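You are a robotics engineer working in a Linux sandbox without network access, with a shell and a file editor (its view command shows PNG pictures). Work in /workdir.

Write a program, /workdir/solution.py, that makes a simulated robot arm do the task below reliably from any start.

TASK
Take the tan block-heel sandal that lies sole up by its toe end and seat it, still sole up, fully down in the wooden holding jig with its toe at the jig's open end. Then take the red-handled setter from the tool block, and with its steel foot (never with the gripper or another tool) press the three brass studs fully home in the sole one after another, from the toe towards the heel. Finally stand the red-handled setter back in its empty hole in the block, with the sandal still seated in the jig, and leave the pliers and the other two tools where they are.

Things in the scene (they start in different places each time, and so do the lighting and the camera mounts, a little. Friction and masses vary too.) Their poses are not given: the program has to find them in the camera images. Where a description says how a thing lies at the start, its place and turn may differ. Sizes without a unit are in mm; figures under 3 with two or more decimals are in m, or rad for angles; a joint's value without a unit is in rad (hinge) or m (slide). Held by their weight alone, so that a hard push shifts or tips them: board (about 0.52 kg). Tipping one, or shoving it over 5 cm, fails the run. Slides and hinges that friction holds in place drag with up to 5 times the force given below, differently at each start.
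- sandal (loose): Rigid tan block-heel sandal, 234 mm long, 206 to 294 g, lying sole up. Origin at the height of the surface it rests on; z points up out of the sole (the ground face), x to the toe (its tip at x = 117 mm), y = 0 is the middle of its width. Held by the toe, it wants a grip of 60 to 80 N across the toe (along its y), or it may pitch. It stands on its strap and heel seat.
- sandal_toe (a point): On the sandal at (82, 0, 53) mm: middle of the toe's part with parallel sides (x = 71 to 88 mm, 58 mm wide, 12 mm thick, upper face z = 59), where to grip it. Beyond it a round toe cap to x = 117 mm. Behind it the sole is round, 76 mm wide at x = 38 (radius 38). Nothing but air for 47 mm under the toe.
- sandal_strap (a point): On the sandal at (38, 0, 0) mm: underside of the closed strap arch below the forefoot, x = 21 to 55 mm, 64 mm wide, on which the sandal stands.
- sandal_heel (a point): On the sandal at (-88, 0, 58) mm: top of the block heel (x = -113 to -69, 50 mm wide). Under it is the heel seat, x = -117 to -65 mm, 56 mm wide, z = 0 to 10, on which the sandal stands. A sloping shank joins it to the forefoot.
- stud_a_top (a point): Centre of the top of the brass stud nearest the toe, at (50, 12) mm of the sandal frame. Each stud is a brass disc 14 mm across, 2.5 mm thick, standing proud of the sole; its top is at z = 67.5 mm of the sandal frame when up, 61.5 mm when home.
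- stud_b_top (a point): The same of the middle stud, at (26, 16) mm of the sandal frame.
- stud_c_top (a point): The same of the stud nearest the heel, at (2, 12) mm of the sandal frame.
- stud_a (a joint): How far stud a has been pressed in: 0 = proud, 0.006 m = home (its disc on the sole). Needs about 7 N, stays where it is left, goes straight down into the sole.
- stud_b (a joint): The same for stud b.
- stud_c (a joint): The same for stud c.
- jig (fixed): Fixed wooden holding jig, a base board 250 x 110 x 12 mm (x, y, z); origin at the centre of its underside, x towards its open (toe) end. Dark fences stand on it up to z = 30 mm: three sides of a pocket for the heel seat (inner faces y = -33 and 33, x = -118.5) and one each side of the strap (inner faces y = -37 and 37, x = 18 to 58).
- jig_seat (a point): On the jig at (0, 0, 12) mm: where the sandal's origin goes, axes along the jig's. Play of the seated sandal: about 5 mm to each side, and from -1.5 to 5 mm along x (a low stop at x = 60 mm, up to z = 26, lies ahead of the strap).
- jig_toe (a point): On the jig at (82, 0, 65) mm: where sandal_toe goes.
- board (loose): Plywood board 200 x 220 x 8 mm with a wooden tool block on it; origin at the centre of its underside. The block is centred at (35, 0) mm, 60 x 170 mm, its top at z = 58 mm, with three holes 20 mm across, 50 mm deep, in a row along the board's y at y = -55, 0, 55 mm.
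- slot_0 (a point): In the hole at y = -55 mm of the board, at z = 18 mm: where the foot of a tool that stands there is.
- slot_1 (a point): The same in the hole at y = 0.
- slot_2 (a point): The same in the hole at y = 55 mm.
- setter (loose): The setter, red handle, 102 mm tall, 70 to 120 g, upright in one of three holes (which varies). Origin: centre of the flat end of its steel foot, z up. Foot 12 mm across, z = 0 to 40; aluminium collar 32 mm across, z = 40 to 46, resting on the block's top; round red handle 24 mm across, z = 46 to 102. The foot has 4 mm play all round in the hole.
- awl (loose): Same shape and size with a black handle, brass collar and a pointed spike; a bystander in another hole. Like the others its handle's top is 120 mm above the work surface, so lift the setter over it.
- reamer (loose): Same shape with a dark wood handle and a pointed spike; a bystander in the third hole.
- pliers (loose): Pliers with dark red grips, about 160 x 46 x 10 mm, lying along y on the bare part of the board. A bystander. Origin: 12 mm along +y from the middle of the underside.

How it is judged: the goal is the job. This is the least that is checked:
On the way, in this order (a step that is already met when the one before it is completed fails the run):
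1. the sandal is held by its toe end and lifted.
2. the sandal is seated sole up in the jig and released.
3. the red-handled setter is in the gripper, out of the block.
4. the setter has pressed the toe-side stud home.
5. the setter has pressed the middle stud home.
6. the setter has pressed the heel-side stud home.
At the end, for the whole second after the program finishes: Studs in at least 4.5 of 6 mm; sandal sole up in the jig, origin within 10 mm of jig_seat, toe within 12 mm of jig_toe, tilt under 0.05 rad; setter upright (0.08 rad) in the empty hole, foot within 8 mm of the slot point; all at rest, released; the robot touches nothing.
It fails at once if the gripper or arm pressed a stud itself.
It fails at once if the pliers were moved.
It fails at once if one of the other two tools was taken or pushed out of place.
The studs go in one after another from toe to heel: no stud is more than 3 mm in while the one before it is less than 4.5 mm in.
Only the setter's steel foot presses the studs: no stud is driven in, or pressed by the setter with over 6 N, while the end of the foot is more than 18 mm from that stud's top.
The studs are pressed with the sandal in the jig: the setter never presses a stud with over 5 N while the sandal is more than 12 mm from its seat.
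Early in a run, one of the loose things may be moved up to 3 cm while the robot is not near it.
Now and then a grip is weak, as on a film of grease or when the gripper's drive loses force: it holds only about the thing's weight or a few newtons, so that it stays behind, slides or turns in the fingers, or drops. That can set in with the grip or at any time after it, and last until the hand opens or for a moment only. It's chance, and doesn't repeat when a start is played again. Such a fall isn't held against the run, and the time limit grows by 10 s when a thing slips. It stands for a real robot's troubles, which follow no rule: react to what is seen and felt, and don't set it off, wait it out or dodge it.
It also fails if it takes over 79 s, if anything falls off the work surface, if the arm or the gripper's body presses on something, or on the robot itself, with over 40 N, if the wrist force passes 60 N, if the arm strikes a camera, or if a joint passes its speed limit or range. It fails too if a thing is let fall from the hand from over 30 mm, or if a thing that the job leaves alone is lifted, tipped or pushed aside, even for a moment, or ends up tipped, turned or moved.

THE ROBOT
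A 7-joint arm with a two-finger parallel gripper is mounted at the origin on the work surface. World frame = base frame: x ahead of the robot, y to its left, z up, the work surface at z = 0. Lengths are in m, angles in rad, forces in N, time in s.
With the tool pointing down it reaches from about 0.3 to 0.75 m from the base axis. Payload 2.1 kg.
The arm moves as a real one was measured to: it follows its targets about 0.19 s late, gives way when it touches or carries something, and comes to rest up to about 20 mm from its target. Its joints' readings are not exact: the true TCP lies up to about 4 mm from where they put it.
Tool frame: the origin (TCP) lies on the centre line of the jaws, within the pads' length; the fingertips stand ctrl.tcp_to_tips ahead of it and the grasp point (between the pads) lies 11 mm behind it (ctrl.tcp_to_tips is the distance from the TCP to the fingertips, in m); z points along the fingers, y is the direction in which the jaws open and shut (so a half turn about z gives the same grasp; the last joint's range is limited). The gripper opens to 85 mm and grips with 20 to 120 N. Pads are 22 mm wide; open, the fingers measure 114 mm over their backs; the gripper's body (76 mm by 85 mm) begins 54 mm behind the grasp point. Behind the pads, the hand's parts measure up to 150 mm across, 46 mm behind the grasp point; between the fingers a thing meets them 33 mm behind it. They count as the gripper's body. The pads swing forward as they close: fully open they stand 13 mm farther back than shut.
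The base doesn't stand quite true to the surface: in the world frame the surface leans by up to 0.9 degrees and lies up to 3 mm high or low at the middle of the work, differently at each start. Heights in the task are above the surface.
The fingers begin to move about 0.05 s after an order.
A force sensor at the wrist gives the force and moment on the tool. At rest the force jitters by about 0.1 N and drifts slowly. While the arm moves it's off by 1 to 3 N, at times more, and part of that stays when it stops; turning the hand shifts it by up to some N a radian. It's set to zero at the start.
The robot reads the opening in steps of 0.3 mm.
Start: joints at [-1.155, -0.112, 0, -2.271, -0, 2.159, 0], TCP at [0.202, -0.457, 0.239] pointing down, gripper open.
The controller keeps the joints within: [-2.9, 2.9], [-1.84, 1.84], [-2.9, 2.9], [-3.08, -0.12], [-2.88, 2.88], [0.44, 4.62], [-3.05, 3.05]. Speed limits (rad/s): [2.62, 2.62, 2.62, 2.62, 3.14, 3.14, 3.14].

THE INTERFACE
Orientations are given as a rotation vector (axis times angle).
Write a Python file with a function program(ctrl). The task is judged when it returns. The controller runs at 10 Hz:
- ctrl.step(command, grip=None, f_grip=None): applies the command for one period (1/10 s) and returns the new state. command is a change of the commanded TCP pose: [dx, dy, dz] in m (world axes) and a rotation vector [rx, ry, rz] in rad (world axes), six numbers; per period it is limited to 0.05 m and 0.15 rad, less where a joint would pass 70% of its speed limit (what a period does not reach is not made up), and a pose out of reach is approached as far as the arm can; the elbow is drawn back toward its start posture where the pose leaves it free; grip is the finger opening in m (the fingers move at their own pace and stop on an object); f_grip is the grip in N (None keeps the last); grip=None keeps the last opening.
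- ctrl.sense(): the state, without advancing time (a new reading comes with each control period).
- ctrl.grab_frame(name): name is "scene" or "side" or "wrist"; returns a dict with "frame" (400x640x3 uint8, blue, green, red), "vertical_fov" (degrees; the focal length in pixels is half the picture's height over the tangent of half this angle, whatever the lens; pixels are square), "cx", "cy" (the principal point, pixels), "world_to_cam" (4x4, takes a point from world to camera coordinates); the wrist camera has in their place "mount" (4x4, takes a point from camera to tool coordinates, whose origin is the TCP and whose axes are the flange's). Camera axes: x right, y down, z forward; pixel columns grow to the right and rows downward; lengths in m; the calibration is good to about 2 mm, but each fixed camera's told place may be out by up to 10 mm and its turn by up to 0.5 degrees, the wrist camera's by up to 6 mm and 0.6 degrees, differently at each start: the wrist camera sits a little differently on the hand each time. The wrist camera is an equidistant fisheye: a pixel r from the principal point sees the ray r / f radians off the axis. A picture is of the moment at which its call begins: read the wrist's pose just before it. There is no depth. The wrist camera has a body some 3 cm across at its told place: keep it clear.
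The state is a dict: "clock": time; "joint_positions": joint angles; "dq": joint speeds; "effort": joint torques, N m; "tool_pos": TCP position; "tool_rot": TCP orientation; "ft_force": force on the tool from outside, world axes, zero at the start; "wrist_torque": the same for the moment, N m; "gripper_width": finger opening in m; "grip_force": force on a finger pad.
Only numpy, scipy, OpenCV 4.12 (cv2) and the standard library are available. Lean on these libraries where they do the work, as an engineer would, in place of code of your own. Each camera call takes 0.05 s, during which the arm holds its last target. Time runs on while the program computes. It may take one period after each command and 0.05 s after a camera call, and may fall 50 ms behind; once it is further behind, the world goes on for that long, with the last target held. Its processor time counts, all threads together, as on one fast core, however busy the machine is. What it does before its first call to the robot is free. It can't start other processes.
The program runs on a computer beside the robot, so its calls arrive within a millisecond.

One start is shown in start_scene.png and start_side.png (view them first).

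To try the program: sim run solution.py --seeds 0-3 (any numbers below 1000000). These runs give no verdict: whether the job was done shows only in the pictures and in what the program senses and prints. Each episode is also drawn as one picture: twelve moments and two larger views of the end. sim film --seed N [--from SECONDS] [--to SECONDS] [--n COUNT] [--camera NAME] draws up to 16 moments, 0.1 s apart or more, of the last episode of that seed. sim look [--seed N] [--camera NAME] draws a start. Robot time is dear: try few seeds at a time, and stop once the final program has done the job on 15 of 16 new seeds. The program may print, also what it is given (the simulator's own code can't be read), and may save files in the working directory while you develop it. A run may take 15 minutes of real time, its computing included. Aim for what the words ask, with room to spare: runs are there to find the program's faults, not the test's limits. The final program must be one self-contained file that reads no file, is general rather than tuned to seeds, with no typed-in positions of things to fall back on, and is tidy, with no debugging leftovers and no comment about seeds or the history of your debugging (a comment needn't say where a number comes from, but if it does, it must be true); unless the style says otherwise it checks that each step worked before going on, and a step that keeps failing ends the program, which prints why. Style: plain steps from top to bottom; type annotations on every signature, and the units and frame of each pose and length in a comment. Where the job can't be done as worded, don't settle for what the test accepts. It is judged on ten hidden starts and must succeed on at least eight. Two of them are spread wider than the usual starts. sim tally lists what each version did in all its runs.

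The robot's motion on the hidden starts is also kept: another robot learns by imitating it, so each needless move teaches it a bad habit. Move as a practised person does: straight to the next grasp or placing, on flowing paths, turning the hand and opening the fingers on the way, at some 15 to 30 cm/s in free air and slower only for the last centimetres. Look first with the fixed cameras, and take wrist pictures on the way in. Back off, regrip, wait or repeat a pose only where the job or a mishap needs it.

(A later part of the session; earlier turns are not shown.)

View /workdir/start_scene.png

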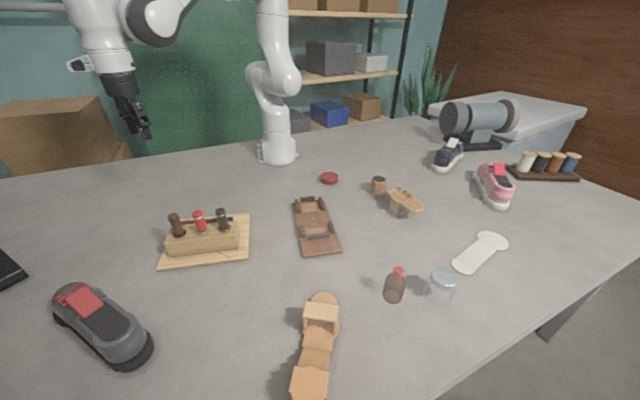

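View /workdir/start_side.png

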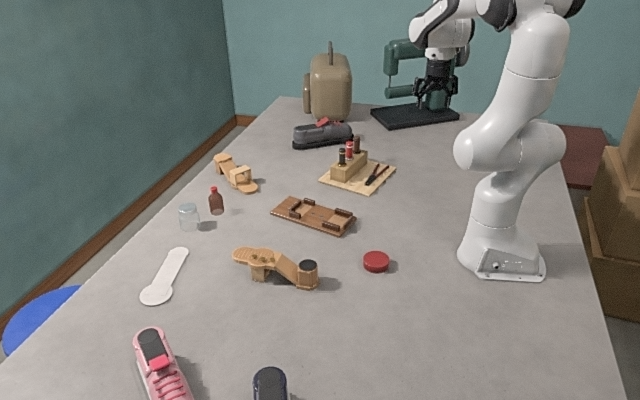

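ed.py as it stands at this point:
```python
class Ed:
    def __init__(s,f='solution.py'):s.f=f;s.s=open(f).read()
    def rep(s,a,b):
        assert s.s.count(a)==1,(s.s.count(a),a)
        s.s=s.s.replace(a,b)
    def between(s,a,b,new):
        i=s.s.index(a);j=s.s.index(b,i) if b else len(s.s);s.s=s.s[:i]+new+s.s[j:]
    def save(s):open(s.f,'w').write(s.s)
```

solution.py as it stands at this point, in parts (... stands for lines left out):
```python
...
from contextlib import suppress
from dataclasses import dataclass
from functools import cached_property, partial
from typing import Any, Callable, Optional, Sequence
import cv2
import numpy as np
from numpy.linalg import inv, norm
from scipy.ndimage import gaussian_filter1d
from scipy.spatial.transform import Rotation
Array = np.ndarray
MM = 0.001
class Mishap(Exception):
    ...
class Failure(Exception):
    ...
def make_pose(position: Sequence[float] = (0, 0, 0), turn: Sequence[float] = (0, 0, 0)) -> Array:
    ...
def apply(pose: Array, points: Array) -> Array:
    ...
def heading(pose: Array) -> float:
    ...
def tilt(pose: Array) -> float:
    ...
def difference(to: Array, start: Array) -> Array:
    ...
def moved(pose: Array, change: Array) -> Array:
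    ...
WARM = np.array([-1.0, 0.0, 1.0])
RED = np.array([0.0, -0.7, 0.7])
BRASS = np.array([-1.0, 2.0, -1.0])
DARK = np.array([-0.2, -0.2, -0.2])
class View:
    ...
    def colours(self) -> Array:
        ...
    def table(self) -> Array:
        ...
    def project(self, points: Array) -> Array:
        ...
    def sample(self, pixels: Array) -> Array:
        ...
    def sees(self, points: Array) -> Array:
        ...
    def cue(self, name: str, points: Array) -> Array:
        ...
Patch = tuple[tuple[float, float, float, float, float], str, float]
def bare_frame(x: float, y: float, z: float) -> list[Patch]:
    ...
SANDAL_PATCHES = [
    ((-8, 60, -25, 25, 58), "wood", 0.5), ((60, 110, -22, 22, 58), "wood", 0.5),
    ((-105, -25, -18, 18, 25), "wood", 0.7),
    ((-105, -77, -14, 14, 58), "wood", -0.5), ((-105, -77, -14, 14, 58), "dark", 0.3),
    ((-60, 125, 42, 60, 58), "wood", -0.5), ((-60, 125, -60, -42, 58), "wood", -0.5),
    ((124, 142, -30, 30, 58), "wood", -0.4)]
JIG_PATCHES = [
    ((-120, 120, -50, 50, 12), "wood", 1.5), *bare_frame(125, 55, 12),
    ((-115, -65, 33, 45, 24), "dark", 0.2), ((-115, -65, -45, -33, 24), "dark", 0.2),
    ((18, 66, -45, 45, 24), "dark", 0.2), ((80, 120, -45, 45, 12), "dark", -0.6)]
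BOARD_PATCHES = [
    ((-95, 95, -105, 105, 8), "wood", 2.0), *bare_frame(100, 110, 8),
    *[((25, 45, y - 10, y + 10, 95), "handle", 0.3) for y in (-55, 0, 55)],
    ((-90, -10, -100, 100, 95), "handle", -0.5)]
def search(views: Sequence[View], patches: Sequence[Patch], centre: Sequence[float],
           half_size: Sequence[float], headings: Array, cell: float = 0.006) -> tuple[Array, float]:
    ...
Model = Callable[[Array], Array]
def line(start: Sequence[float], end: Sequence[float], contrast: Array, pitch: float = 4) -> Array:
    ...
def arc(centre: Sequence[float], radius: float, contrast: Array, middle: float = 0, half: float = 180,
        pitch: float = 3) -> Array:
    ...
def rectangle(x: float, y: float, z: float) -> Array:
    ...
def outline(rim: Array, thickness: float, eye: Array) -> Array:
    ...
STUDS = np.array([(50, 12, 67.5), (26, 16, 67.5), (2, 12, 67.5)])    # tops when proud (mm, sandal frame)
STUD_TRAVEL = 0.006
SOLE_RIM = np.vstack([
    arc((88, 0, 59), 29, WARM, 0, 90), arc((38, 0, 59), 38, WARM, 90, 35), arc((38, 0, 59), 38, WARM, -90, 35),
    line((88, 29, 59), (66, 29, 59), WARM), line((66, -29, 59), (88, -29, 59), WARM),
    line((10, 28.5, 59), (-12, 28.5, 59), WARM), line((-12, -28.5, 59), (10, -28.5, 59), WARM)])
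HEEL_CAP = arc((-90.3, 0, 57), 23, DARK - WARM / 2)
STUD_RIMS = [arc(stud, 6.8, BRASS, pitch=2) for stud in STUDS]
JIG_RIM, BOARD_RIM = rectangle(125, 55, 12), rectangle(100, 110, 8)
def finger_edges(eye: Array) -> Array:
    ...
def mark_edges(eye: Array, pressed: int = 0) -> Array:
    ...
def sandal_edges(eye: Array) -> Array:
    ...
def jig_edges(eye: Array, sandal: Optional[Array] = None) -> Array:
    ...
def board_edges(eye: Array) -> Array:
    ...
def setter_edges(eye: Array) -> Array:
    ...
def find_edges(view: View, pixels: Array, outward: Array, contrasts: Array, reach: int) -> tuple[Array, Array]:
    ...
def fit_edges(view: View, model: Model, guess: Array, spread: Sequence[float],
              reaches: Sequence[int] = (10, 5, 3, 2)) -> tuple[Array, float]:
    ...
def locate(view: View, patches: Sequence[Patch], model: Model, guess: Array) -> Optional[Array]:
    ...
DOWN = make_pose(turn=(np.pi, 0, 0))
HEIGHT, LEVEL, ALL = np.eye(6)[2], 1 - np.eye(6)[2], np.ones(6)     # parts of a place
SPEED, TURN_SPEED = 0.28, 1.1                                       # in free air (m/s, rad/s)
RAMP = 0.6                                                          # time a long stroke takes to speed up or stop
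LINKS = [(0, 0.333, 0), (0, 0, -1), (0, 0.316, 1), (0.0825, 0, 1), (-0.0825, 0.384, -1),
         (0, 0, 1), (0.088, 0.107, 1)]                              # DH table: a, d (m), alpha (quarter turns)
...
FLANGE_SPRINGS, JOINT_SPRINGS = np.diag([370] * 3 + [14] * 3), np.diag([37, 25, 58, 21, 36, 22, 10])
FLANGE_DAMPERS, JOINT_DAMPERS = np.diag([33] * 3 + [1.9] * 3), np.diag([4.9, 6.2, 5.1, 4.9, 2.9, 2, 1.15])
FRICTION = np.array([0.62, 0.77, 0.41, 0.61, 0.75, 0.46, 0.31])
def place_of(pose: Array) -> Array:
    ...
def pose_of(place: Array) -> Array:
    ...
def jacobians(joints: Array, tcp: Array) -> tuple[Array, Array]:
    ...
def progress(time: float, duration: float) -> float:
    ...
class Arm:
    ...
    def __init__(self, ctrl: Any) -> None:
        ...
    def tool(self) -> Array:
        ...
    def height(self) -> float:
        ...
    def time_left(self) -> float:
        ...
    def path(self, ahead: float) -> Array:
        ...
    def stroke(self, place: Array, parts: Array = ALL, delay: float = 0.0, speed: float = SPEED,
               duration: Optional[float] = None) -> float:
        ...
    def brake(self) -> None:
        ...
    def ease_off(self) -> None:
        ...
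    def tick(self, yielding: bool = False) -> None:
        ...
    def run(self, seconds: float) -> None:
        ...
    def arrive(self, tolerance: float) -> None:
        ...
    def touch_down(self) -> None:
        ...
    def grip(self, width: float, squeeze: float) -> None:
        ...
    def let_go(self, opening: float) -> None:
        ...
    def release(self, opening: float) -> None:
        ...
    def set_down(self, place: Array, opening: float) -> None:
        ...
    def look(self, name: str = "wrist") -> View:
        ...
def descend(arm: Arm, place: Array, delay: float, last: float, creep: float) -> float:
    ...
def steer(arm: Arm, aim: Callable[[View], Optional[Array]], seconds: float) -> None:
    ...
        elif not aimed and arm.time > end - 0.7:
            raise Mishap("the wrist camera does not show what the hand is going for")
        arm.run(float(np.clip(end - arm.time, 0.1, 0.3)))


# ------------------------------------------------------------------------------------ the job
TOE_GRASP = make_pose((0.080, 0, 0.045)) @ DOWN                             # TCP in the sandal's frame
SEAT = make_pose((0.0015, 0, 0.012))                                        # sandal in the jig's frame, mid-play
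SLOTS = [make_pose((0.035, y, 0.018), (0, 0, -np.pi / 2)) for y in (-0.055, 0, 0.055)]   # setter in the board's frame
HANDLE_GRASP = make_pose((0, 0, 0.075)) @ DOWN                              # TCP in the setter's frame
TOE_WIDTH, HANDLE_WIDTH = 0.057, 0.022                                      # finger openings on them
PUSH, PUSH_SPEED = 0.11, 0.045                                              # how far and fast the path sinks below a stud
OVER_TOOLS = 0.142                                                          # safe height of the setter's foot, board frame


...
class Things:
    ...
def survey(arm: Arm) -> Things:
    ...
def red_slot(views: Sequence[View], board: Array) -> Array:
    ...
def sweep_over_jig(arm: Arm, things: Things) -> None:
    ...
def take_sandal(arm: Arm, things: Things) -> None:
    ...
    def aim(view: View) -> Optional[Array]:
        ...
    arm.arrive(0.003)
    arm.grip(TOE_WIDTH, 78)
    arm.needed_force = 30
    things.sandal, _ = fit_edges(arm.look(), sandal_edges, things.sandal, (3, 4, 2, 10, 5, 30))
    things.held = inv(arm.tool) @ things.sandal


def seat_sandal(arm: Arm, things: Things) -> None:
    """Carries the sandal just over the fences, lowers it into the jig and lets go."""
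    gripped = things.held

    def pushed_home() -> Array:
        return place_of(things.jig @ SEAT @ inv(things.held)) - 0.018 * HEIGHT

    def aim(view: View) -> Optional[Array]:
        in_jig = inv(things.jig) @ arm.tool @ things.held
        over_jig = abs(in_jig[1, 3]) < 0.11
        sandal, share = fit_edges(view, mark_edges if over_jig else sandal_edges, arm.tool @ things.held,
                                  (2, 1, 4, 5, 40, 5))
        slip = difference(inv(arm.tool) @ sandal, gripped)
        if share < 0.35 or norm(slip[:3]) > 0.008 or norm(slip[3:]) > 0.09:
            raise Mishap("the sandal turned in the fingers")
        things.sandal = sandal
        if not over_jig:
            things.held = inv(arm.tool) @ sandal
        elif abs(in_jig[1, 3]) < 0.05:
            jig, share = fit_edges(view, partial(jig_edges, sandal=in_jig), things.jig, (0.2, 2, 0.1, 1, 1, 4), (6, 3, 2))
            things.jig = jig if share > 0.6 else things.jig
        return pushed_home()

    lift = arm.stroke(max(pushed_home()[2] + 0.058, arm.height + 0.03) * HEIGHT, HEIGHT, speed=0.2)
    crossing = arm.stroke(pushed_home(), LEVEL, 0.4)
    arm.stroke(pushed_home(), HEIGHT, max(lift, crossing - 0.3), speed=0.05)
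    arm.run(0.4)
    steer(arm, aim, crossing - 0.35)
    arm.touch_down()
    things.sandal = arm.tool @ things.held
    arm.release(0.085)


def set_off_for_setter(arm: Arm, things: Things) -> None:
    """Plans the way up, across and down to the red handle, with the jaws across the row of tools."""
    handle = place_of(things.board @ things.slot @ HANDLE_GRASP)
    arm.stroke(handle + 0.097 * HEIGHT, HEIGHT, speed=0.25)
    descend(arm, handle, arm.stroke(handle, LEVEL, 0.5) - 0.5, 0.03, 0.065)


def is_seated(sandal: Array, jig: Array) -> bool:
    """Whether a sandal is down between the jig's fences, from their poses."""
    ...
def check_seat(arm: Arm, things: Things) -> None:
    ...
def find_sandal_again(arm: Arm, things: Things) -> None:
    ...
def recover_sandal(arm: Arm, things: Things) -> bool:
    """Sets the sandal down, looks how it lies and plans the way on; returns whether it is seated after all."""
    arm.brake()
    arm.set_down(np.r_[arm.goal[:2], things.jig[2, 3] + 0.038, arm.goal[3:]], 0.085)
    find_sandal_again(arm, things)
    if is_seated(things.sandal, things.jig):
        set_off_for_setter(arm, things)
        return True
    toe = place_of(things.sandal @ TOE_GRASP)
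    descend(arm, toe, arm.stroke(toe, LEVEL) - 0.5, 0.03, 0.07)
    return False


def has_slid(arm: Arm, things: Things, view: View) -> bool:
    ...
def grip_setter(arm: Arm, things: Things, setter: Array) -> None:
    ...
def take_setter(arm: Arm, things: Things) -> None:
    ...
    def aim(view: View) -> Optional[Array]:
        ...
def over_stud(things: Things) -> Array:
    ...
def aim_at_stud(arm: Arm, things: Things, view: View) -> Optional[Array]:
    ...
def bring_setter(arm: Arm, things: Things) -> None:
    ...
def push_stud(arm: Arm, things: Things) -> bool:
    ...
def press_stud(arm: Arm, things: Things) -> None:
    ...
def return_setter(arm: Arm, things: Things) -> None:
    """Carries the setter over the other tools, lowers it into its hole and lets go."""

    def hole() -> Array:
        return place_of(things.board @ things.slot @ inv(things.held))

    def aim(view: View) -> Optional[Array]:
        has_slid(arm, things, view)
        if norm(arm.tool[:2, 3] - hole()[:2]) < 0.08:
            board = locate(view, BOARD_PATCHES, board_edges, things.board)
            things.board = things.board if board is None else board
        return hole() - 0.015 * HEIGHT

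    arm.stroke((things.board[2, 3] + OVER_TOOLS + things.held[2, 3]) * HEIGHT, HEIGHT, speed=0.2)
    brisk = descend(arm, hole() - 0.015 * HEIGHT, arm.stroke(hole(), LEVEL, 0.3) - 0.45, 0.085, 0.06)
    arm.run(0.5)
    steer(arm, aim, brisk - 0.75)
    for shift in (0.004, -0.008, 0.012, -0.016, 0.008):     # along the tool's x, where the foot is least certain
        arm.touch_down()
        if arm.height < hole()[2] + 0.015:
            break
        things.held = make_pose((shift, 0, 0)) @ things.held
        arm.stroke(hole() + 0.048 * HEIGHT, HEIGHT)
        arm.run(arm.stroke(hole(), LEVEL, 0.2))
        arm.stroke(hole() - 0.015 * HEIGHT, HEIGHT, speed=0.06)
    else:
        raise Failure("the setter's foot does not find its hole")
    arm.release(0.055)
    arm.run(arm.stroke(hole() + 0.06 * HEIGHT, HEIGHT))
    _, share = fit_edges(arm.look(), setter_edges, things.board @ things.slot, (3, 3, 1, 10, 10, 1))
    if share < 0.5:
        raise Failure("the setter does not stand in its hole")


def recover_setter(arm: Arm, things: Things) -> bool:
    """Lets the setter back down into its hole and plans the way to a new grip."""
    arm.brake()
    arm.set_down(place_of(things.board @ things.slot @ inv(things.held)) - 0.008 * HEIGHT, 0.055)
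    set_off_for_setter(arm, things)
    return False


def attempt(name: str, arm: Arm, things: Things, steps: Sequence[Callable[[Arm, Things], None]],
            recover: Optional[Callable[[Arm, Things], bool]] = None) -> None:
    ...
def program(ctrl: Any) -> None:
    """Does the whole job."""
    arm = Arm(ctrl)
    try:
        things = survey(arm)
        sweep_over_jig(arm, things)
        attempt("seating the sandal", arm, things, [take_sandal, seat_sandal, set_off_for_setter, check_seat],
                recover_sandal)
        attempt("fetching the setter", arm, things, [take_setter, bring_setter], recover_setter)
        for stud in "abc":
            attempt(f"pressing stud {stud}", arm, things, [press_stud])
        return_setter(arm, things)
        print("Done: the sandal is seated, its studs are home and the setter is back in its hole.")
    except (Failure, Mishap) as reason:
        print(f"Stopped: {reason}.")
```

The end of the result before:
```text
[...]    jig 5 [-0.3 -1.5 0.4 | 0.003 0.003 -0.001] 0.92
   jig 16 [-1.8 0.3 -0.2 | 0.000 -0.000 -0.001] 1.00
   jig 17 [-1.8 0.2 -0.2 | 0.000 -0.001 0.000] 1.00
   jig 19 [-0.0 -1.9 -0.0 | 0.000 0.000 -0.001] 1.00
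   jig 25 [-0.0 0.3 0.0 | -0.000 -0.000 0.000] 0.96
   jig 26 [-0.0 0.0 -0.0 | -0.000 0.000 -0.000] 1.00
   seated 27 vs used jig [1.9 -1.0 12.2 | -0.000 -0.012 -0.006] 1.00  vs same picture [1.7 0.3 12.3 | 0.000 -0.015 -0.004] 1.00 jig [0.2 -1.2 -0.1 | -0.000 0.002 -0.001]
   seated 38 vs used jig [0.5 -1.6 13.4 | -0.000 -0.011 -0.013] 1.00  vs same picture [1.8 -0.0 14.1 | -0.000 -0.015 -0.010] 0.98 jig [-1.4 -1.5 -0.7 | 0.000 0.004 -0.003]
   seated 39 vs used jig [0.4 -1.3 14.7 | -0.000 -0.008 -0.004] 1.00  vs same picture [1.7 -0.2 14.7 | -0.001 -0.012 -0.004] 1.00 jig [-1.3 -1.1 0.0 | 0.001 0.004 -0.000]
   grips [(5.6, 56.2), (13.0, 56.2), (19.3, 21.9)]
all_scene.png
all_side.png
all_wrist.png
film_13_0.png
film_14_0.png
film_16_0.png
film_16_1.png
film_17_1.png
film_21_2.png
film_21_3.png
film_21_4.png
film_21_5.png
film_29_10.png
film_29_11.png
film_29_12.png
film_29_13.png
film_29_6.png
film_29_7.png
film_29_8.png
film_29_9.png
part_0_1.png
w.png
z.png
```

```bash
cd /workdir && python3 show.py 10 p 7.4 10 ; cat dbg.py
```

View /workdir/pics/z.png

```text
import cv2,numpy as np
def draw(im,V,view,edges_of,pose,col=(0,255,0),k=1):
    e=edges_of(V.apply(np.linalg.inv(pose),view.camera[:3,3]));P=V.apply(pose,e[:,:3])
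    for p,s in zip(view.project(P),view.sees(P)):
        if np.abs(p).max()<3000: cv2.circle(im,tuple(((p+.5)*k*8-4).astype(int).tolist()),6,col if s else (255,0,0),-1,cv2.LINE_AA,3)
def big(view,k): return cv2.resize(view.shot['frame'],None,fx=k,fy=k,interpolation=cv2.INTER_CUBIC)
def tile(ims,n):
    ims=list(ims)+[ims[0]*0]*(-len(ims)%n)
    return np.vstack([np.hstack(ims[i:i+n]) for i in range(0,len(ims),n)])
def ps(T):
    from scipy.spatial.transform import Rotation as Ro
    e=Ro.from_matrix(T[:3,:3]).as_euler('xyz');return '[%.1f %.1f %.1f | %.3f %.3f %.3f]'%(*T[:3,3]*1e3,*e)

def load(k):
    import pickle
    G=pickle.load(open(f'log/r{k}.pkl','rb'))
    for f in G['f']:
        if f[1]['frame'].ndim<3:f[1]['frame']=cv2.imdecode(f[1]['frame'],1)
    return G
```

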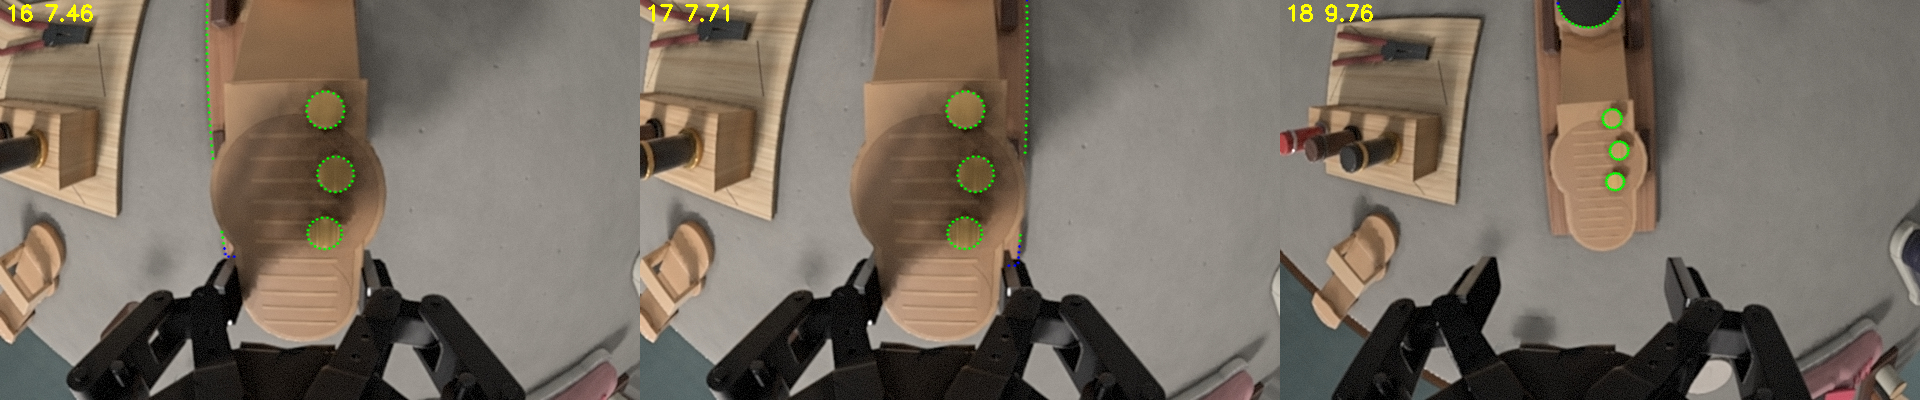

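```bash
cd /workdir && cp solution.py v7.py && cat > e1.py <<'EOF'
from ed import Ed
e=Ed()
e.rep('''SEAT = make_pose((0.0015, 0, 0.012))                                        # sandal in the jig's frame, mid-play
''','''SEAT = make_pose((0.001, 0, 0.012))                                         # sandal in the jig's frame, seated
HEEL_FIRST = make_pose((0.006, 0, 0.038), (0, -0.09, 0))                    # the same, its heel just in the pocket
''')
e.between('def seat_sandal','def set_off_for_setter','''def seat_sandal(arm: Arm, things: Things) -> None:
    """Carries the sandal just over the fences, dips its heel into the pocket, lays it down and lets go."""
    gripped = inv(things.held)      # TCP in the sandal's frame

    def hand_for(in_jig: Array) -> Array:
        return place_of(things.jig @ in_jig @ inv(things.held))

    def aim(view: View) -> Optional[Array]:
        expected = arm.tool @ things.held
        in_jig = inv(things.jig) @ expected
        over_jig = abs(in_jig[1, 3]) < 0.11
        sandal, share = fit_edges(view, mark_edges if over_jig else sandal_edges, expected, (2, 1, 4, 5, 40, 5))
        slip = difference(inv(sandal) @ arm.tool, gripped)
        if share < 0.35 or norm(slip[:3]) > 0.010 or norm(slip[3:]) > 0.15:
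            raise Mishap("the sandal turned in the fingers")
        if not over_jig or norm(difference(sandal, expected)[:3]) > 0.004:
            things.held = inv(arm.tool) @ sandal
        elif abs(in_jig[1, 3]) < 0.05:
            jig, share = fit_edges(view, partial(jig_edges, sandal=in_jig), things.jig, (0.2, 2, 0.1, 1, 1, 4), (6, 3, 2))
            things.jig = jig if share > 0.6 else things.jig
        return hand_for(HEEL_FIRST)

    entry = hand_for(HEEL_FIRST)
    lift = arm.stroke(max(entry[2] + 0.02, arm.height + 0.03) * HEIGHT, HEIGHT, speed=0.2)
    crossing = arm.stroke(entry, LEVEL, 0.4)
    arm.stroke(entry, HEIGHT, max(lift, crossing - 0.25), speed=0.05)
    arm.run(0.4)
    steer(arm, aim, crossing - 0.35)
    heel_in = arm.time_left - 0.4
    arm.stroke(hand_for(SEAT) - 0.018 * HEIGHT, HEIGHT, heel_in - 0.25, speed=0.05)
    arm.stroke(hand_for(SEAT), LEVEL, heel_in, duration=0.5)
    arm.touch_down()
    things.sandal = arm.tool @ things.held
    arm.release(0.085)


''')
e.rep('''    """Sets the sandal down, looks how it lies and plans the way on; returns whether it is seated after all."""
    arm.brake()
''','''    """Sets the sandal down, looks how it lies and plans the way on; returns whether it is seated after all."""
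    if things.carried:
        things.sandal = arm.tool @ things.held
    arm.brake()
''')
e.save()
EOF
cat > t2.py <<'EOF'
import pickle,glob
from solution import *
from dbg import *
for k in range(1,14):
    G=load(k);views=[View(*G['f'][i][1:]) for i in (0,1)]
    H=np.radians(np.arange(0,360,10))
    p,s=search(views,SANDAL_PATCHES,(0.5,0,0),(0.3,0.6),H,0.008)
    j,sj=search(views,JIG_PATCHES,(0.5,0,0),(0.3,0.6),H,0.008)
    b,sb=search(views,BOARD_PATCHES,(0.5,0,0),(0.3,0.6),H,0.008)
    o=[]
    for c,h in(((0.5,-0.35,0),(0.3,0.25)),((0.5,0.35,0),(0.3,0.25)),((0.78,0,0),(0.08,0.6))):
        q,s2=search(views,SANDAL_PATCHES,c,h,H,0.008);o.append('(%.2f %.2f) %.2f'%(*q[:2,3],s2))
    f=lambda p,s:'(%.2f %5.2f %5.2f) %.2f'%(*p[:2,3],heading(p),s)
    print(k,'S',f(p,s),'J',f(j,sj),'B',f(b,sb),o)
EOF
python3 t2.py
```

```text
1 S (0.49  0.42  0.17) 1.45 J (0.60 -0.08 -0.52) 1.25 B (0.52 -0.40 -0.35) 1.92 ['(0.77 -0.17) 0.95', '(0.49 0.43) 1.44', '(0.76 -0.18) 0.95']
2 S (0.50  0.22 -0.17) 1.51 J (0.46  0.03 -0.35) 1.50 B (0.46 -0.30  0.00) 2.08 ['(0.49 -0.37) 0.95', '(0.50 0.22) 1.52', '(0.86 -0.15) 1.17']
3 S (0.53  0.21 -0.35) 1.20 J (0.49  0.08 -0.17) 1.37 B (0.52 -0.21  0.00) 1.95 ['(0.80 -0.15) 0.90', '(0.54 0.21) 1.21', '(0.82 -0.15) 1.00']
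4 S (0.56  0.31  0.00) 1.20 J (0.51 -0.01 -0.52) 1.44 B (0.48 -0.29 -0.35) 1.91 ['(0.51 -0.33) 0.82', '(0.56 0.31) 1.20', '(0.84 -0.13) 0.84']
5 S (0.42  0.40  0.00) 1.28 J (0.41  0.14  0.00) 1.50 B (0.50 -0.15  0.17) 2.10 ['(0.55 -0.22) 0.84', '(0.42 0.40) 1.29', '(0.84 -0.18) 0.99']
6 S (0.48  0.25 -0.52) 1.43 J (0.44  0.03 -0.17) 1.61 B (0.39 -0.32 -0.35) 2.00 ['(0.40 -0.37) 0.98', '(0.48 0.25) 1.44', '(0.82 -0.16) 1.15']
7 S (0.56  0.22 -0.52) 1.61 J (0.51  0.01  0.00) 1.60 B (0.49 -0.34  0.17) 2.10 ['(0.55 -0.40) 0.84', '(0.56 0.21) 1.63', '(0.84 -0.21) 1.06']
8 S (0.43  0.35  0.35) 1.24 J (0.56 -0.07  0.00) 1.51 B (0.51 -0.37  0.00) 1.84 ['(0.77 -0.14) 0.81', '(0.43 0.35) 1.24', '(0.77 -0.14) 0.80']
9 S (0.40  0.38  0.52) 1.36 J (0.52  0.10  0.35) 1.17 B (0.55 -0.29  0.00) 2.00 ['(0.55 -0.33) 0.86', '(0.40 0.37) 1.36', '(0.82 -0.15) 0.83']
10 S (0.42  0.36  0.17) 1.38 J (0.49  0.06  0.70) 1.40 B (0.60 -0.17  0.35) 1.73 ['(0.61 -0.16) 0.82', '(0.42 0.36) 1.37', '(0.85 -0.14) 0.96']
11 S (0.47  0.20 -1.05) 1.38 J (0.50 -0.06 -0.70) 1.30 B (0.41 -0.40 -0.35) 1.97 ['(0.80 -0.17) 1.03', '(0.47 0.20) 1.40', '(0.81 -0.17) 1.10']
12 S (0.54  0.35 -0.17) 1.14 J (0.55  0.10 -0.35) 1.42 B (0.58 -0.18  0.00) 2.14 ['(0.61 -0.24) 0.79', '(0.54 0.35) 1.15', '(0.84 -0.14) 0.94']
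13 S (0.44  0.29 -0.35) 1.41 J (0.49 -0.02 -0.35) 1.55 B (0.54 -0.35  0.00) 2.10 ['(0.80 -0.12) 0.85', '(0.44 0.29) 1.41', '(0.84 -0.13) 1.07']
```

```bash
cd /workdir && python3 - <<'EOF'
s=open('e1.py').read()
i=s.index("e.rep('''    \"\"\"Sets the sandal down")
s=s[:i]+r"""
e.rep('''        in_jig = inv(things.jig) @ expected
''','''        in_jig = inv(things.jig) @ expected
''')
e.rep('''        expected = arm.tool @ things.held
''','''        things.sandal = expected = arm.tool @ things.held
''')
e.rep('''    arm.brake()
    arm.set_down(np.r_[arm.goal[:2], things.jig[2, 3] + 0.038, arm.goal[3:]], 0.085)
''','''    arm.brake()
    if arm.held_width:
        things.sandal = pose_of(arm.goal) @ things.held
    arm.set_down(np.r_[arm.goal[:2], things.jig[2, 3] + 0.038, 0, 0, arm.goal[5]], 0.085)
''')
e.rep('''def search(views: Sequence[View], patches: Sequence[Patch], centre: Sequence[float],
           half_size: Sequence[float], headings: Array, cell: float = 0.006) -> tuple[Array, float]:
    \"\"\"Best level pose, and its score, in a world rectangle (m) at its centre's height, on a grid of cells (m).\"\"\"
''','''def search(views: Sequence[View], patches: Sequence[Patch], centre: Sequence[float], half_size: Sequence[float],
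           headings: Array, cell: float = 0.006, taken: Sequence[Array] = ()) -> tuple[Array, float]:
    \"\"\"Best level pose, and its score, in a world rectangle (m) at its centre's height.

    The search runs on a grid of cells (m) and keeps clear of the poses that other things have taken.
    \"\"\"
''')
e.rep('''    found = []
    for angle in headings:
''','''    free = np.ones((len(ys) - 2 * rim, len(xs) - 2 * rim), np.uint8)
    for other in taken:
        free &= np.hypot(xs[rim:-rim] - other[0, 3], ys[rim:-rim, None] - other[1, 3]) > 0.09
    found = []
    for angle in headings:
''')
e.rep('cv2.minMaxLoc(scores)','cv2.minMaxLoc(scores, free)')
e.between('    poses = []\n    for name, patches in','\n\ndef red_slot','''    poses: list[Array] = []
    for name, patches in (("tool board", BOARD_PATCHES), ("jig", JIG_PATCHES), ("sandal", SANDAL_PATCHES)):
        pose, score = search(views, patches, *WORK_AREA, np.radians(np.arange(0, 360, 10)), 0.008, poses)
        if score < 0.8:
            raise Failure(f"the fixed cameras do not show the {name}")
        poses.append(pose)
    return Things(*poses, slot=red_slot(views, poses[0]), held=np.eye(4))
''')
e.rep('''    sandal: Array       # pose
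    jig: Array          # pose
    board: Array        # pose
''','''    board: Array        # pose
    jig: Array          # pose
    sandal: Array       # pose
''')
e.rep('''TOE_GRASP = make_pose''','''WORK_AREA = (0.46, 0, 0), (0.27, 0.62)                                      # within reach: centre, half size (world)
TOE_GRASP = make_pose''')
e.save()
"""
open('e1.py','w').write(s)
EOF
python3 e1.py && python3 - <<'EOF'
from solution import *
from dbg import *
for k in range(1,14):
    G=load(k);views=[View(*G['f'][i][1:]) for i in (0,1)]
    H=np.radians(np.arange(0,360,10));P=[];o=[]
    f=lambda p,s:'(%.2f %5.2f %5.2f) %.2f'%(*p[:2,3],heading(p),s)
    for pt in (BOARD_PATCHES,JIG_PATCHES,SANDAL_PATCHES):
        p,s=search(views,pt,*WORK_AREA,H,0.008,P);P.append(p)
        q,s2=search(views,pt,*WORK_AREA,H,0.008,P)
        _,s3=search(views,pt,p[:3,3],(.05,.05),heading(p)+np.pi+np.linspace(-.4,.4,5),0.008)
        o.append(f(p,s)+' 2nd %.2f flip %.2f'%(s2,s3))
    print(k,*o,sep=' | ')
EOF
```

```text
1 | (0.52 -0.40 -0.35) 1.92 2nd 1.30 flip 1.37 | (0.60 -0.08 -0.52) 1.25 2nd 0.92 flip 0.89 | (0.49  0.42  0.17) 1.45 2nd 0.96 flip 0.57
2 | (0.46 -0.30  0.00) 2.08 2nd 1.26 flip 1.61 | (0.46  0.03 -0.35) 1.50 2nd 0.92 flip 1.02 | (0.50  0.22 -0.17) 1.51 2nd 0.83 flip 0.64
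3 | (0.52 -0.21  0.00) 1.95 2nd 1.34 flip 1.44 | (0.49  0.08 -0.17) 1.37 2nd 0.78 flip 0.97 | (0.53  0.21 -0.35) 1.20 2nd 0.77 flip 0.54
4 | (0.48 -0.29 -0.35) 1.91 2nd 1.21 flip 1.33 | (0.51 -0.01 -0.52) 1.44 2nd 0.82 flip 0.98 | (0.56  0.31  0.00) 1.20 2nd 0.82 flip 0.60
5 | (0.50 -0.15  0.17) 2.10 2nd 1.39 flip 1.54 | (0.41  0.14  0.00) 1.50 2nd 0.81 flip 0.97 | (0.42  0.40  0.00) 1.28 2nd 0.83 flip 0.62
6 | (0.39 -0.32 -0.35) 2.00 2nd 1.29 flip 1.50 | (0.44  0.03 -0.17) 1.61 2nd 0.89 flip 1.08 | (0.48  0.25 -0.52) 1.43 2nd 0.78 flip 0.98
7 | (0.49 -0.34  0.17) 2.10 2nd 1.36 flip 1.42 | (0.51  0.01  0.00) 1.60 2nd 0.74 flip 1.05 | (0.56  0.22 -0.52) 1.61 2nd 0.80 flip 1.03
8 | (0.51 -0.37  0.00) 1.84 2nd 1.20 flip 1.38 | (0.56 -0.07  0.00) 1.51 2nd 0.89 flip 1.09 | (0.43  0.35  0.35) 1.24 2nd 0.75 flip 0.61
9 | (0.55 -0.29  0.00) 2.00 2nd 1.23 flip 1.42 | (0.52  0.10  0.35) 1.17 2nd 0.81 flip 0.82 | (0.40  0.38  0.52) 1.36 2nd 0.94 flip 0.61
10 | (0.60 -0.17  0.35) 1.73 2nd 1.19 flip 1.48 | (0.49  0.06  0.70) 1.40 2nd 0.70 flip 1.08 | (0.42  0.36  0.17) 1.38 2nd 0.90 flip 0.56
11 | (0.41 -0.40 -0.35) 1.97 2nd 1.21 flip 1.37 | (0.50 -0.06 -0.70) 1.30 2nd 0.75 flip 1.07 | (0.47  0.20 -1.05) 1.38 2nd 0.81 flip 1.12
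12 | (0.58 -0.18  0.00) 2.14 2nd 1.30 flip 1.55 | (0.55  0.10 -0.35) 1.42 2nd 0.98 flip 0.98 | (0.54  0.35 -0.17) 1.14 2nd 1.03 flip 0.63
13 | (0.54 -0.35  0.00) 2.10 2nd 1.28 flip 1.52 | (0.49 -0.02 -0.35) 1.55 2nd 0.85 flip 1.08 | (0.44  0.29 -0.35) 1.41 2nd 0.83 flip 0.77
```

```bash
cd /workdir && cat > e2.py <<'EOF'
from ed import Ed
e=Ed()
e.rep('''lowers it into its hole and lets go."""''','''and lowers it into its hole."""''')
e.rep('Carries the setter over the other tools, and lowers','Carries the setter over the other tools and lowers')
e.between('''        if arm.height < hole()[2] + 0.015:''','def recover_setter','''        if arm.height < hole()[2] + 0.015:
            return
        things.held = make_pose((shift, 0, 0)) @ things.held
        arm.stroke(hole() + 0.048 * HEIGHT, HEIGHT)
        arm.run(arm.stroke(hole(), LEVEL, 0.2))
        arm.stroke(hole() - 0.015 * HEIGHT, HEIGHT, speed=0.06)
    raise Failure("the setter's foot does not find its hole")


def leave_setter(arm: Arm, things: Things) -> None:
    """Lets go of the setter, rises clear of it and makes sure that it stands in its hole."""
    setter = things.board @ things.slot
    arm.brake()
    arm.release(0.055)
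    arm.run(arm.stroke(place_of(setter @ HANDLE_GRASP) + 0.06 * HEIGHT, HEIGHT))
    _, share = fit_edges(arm.look(), setter_edges, setter, (3, 3, 1, 10, 10, 1))
    if share < 0.5:
        raise Failure("the setter does not stand in its hole")


''')
e.rep('''        return_setter(arm, things)
''','''        with suppress(Mishap):      # a setter that slips out over its hole may well drop into it
            return_setter(arm, things)
        leave_setter(arm, things)
''')
e.save()
EOF
python3 e2.py; cat solution.py wrap.py > dev.py; time sim run dev.py --seeds 10
```

```text
seed 10: ran (31.91 s, 0.16 s of it while the program computed)
  peaks (forces smoothed over 0.04 s; joint_speed as a share of its limit): {'wrist_N': 22.43, 'joint_speed': 0.38}
  printed:
    13.9 s, fetching the setter: the grip on the setter is weak
    Done: the sandal is seated, its studs are home and the setter is back in its hole.
    log 14
seed 10 drawn, picture: /workdir/pics/film_30_10.png
1 run

real	2m41.010s
user	0m0.085s
sys	0m0.020s
```

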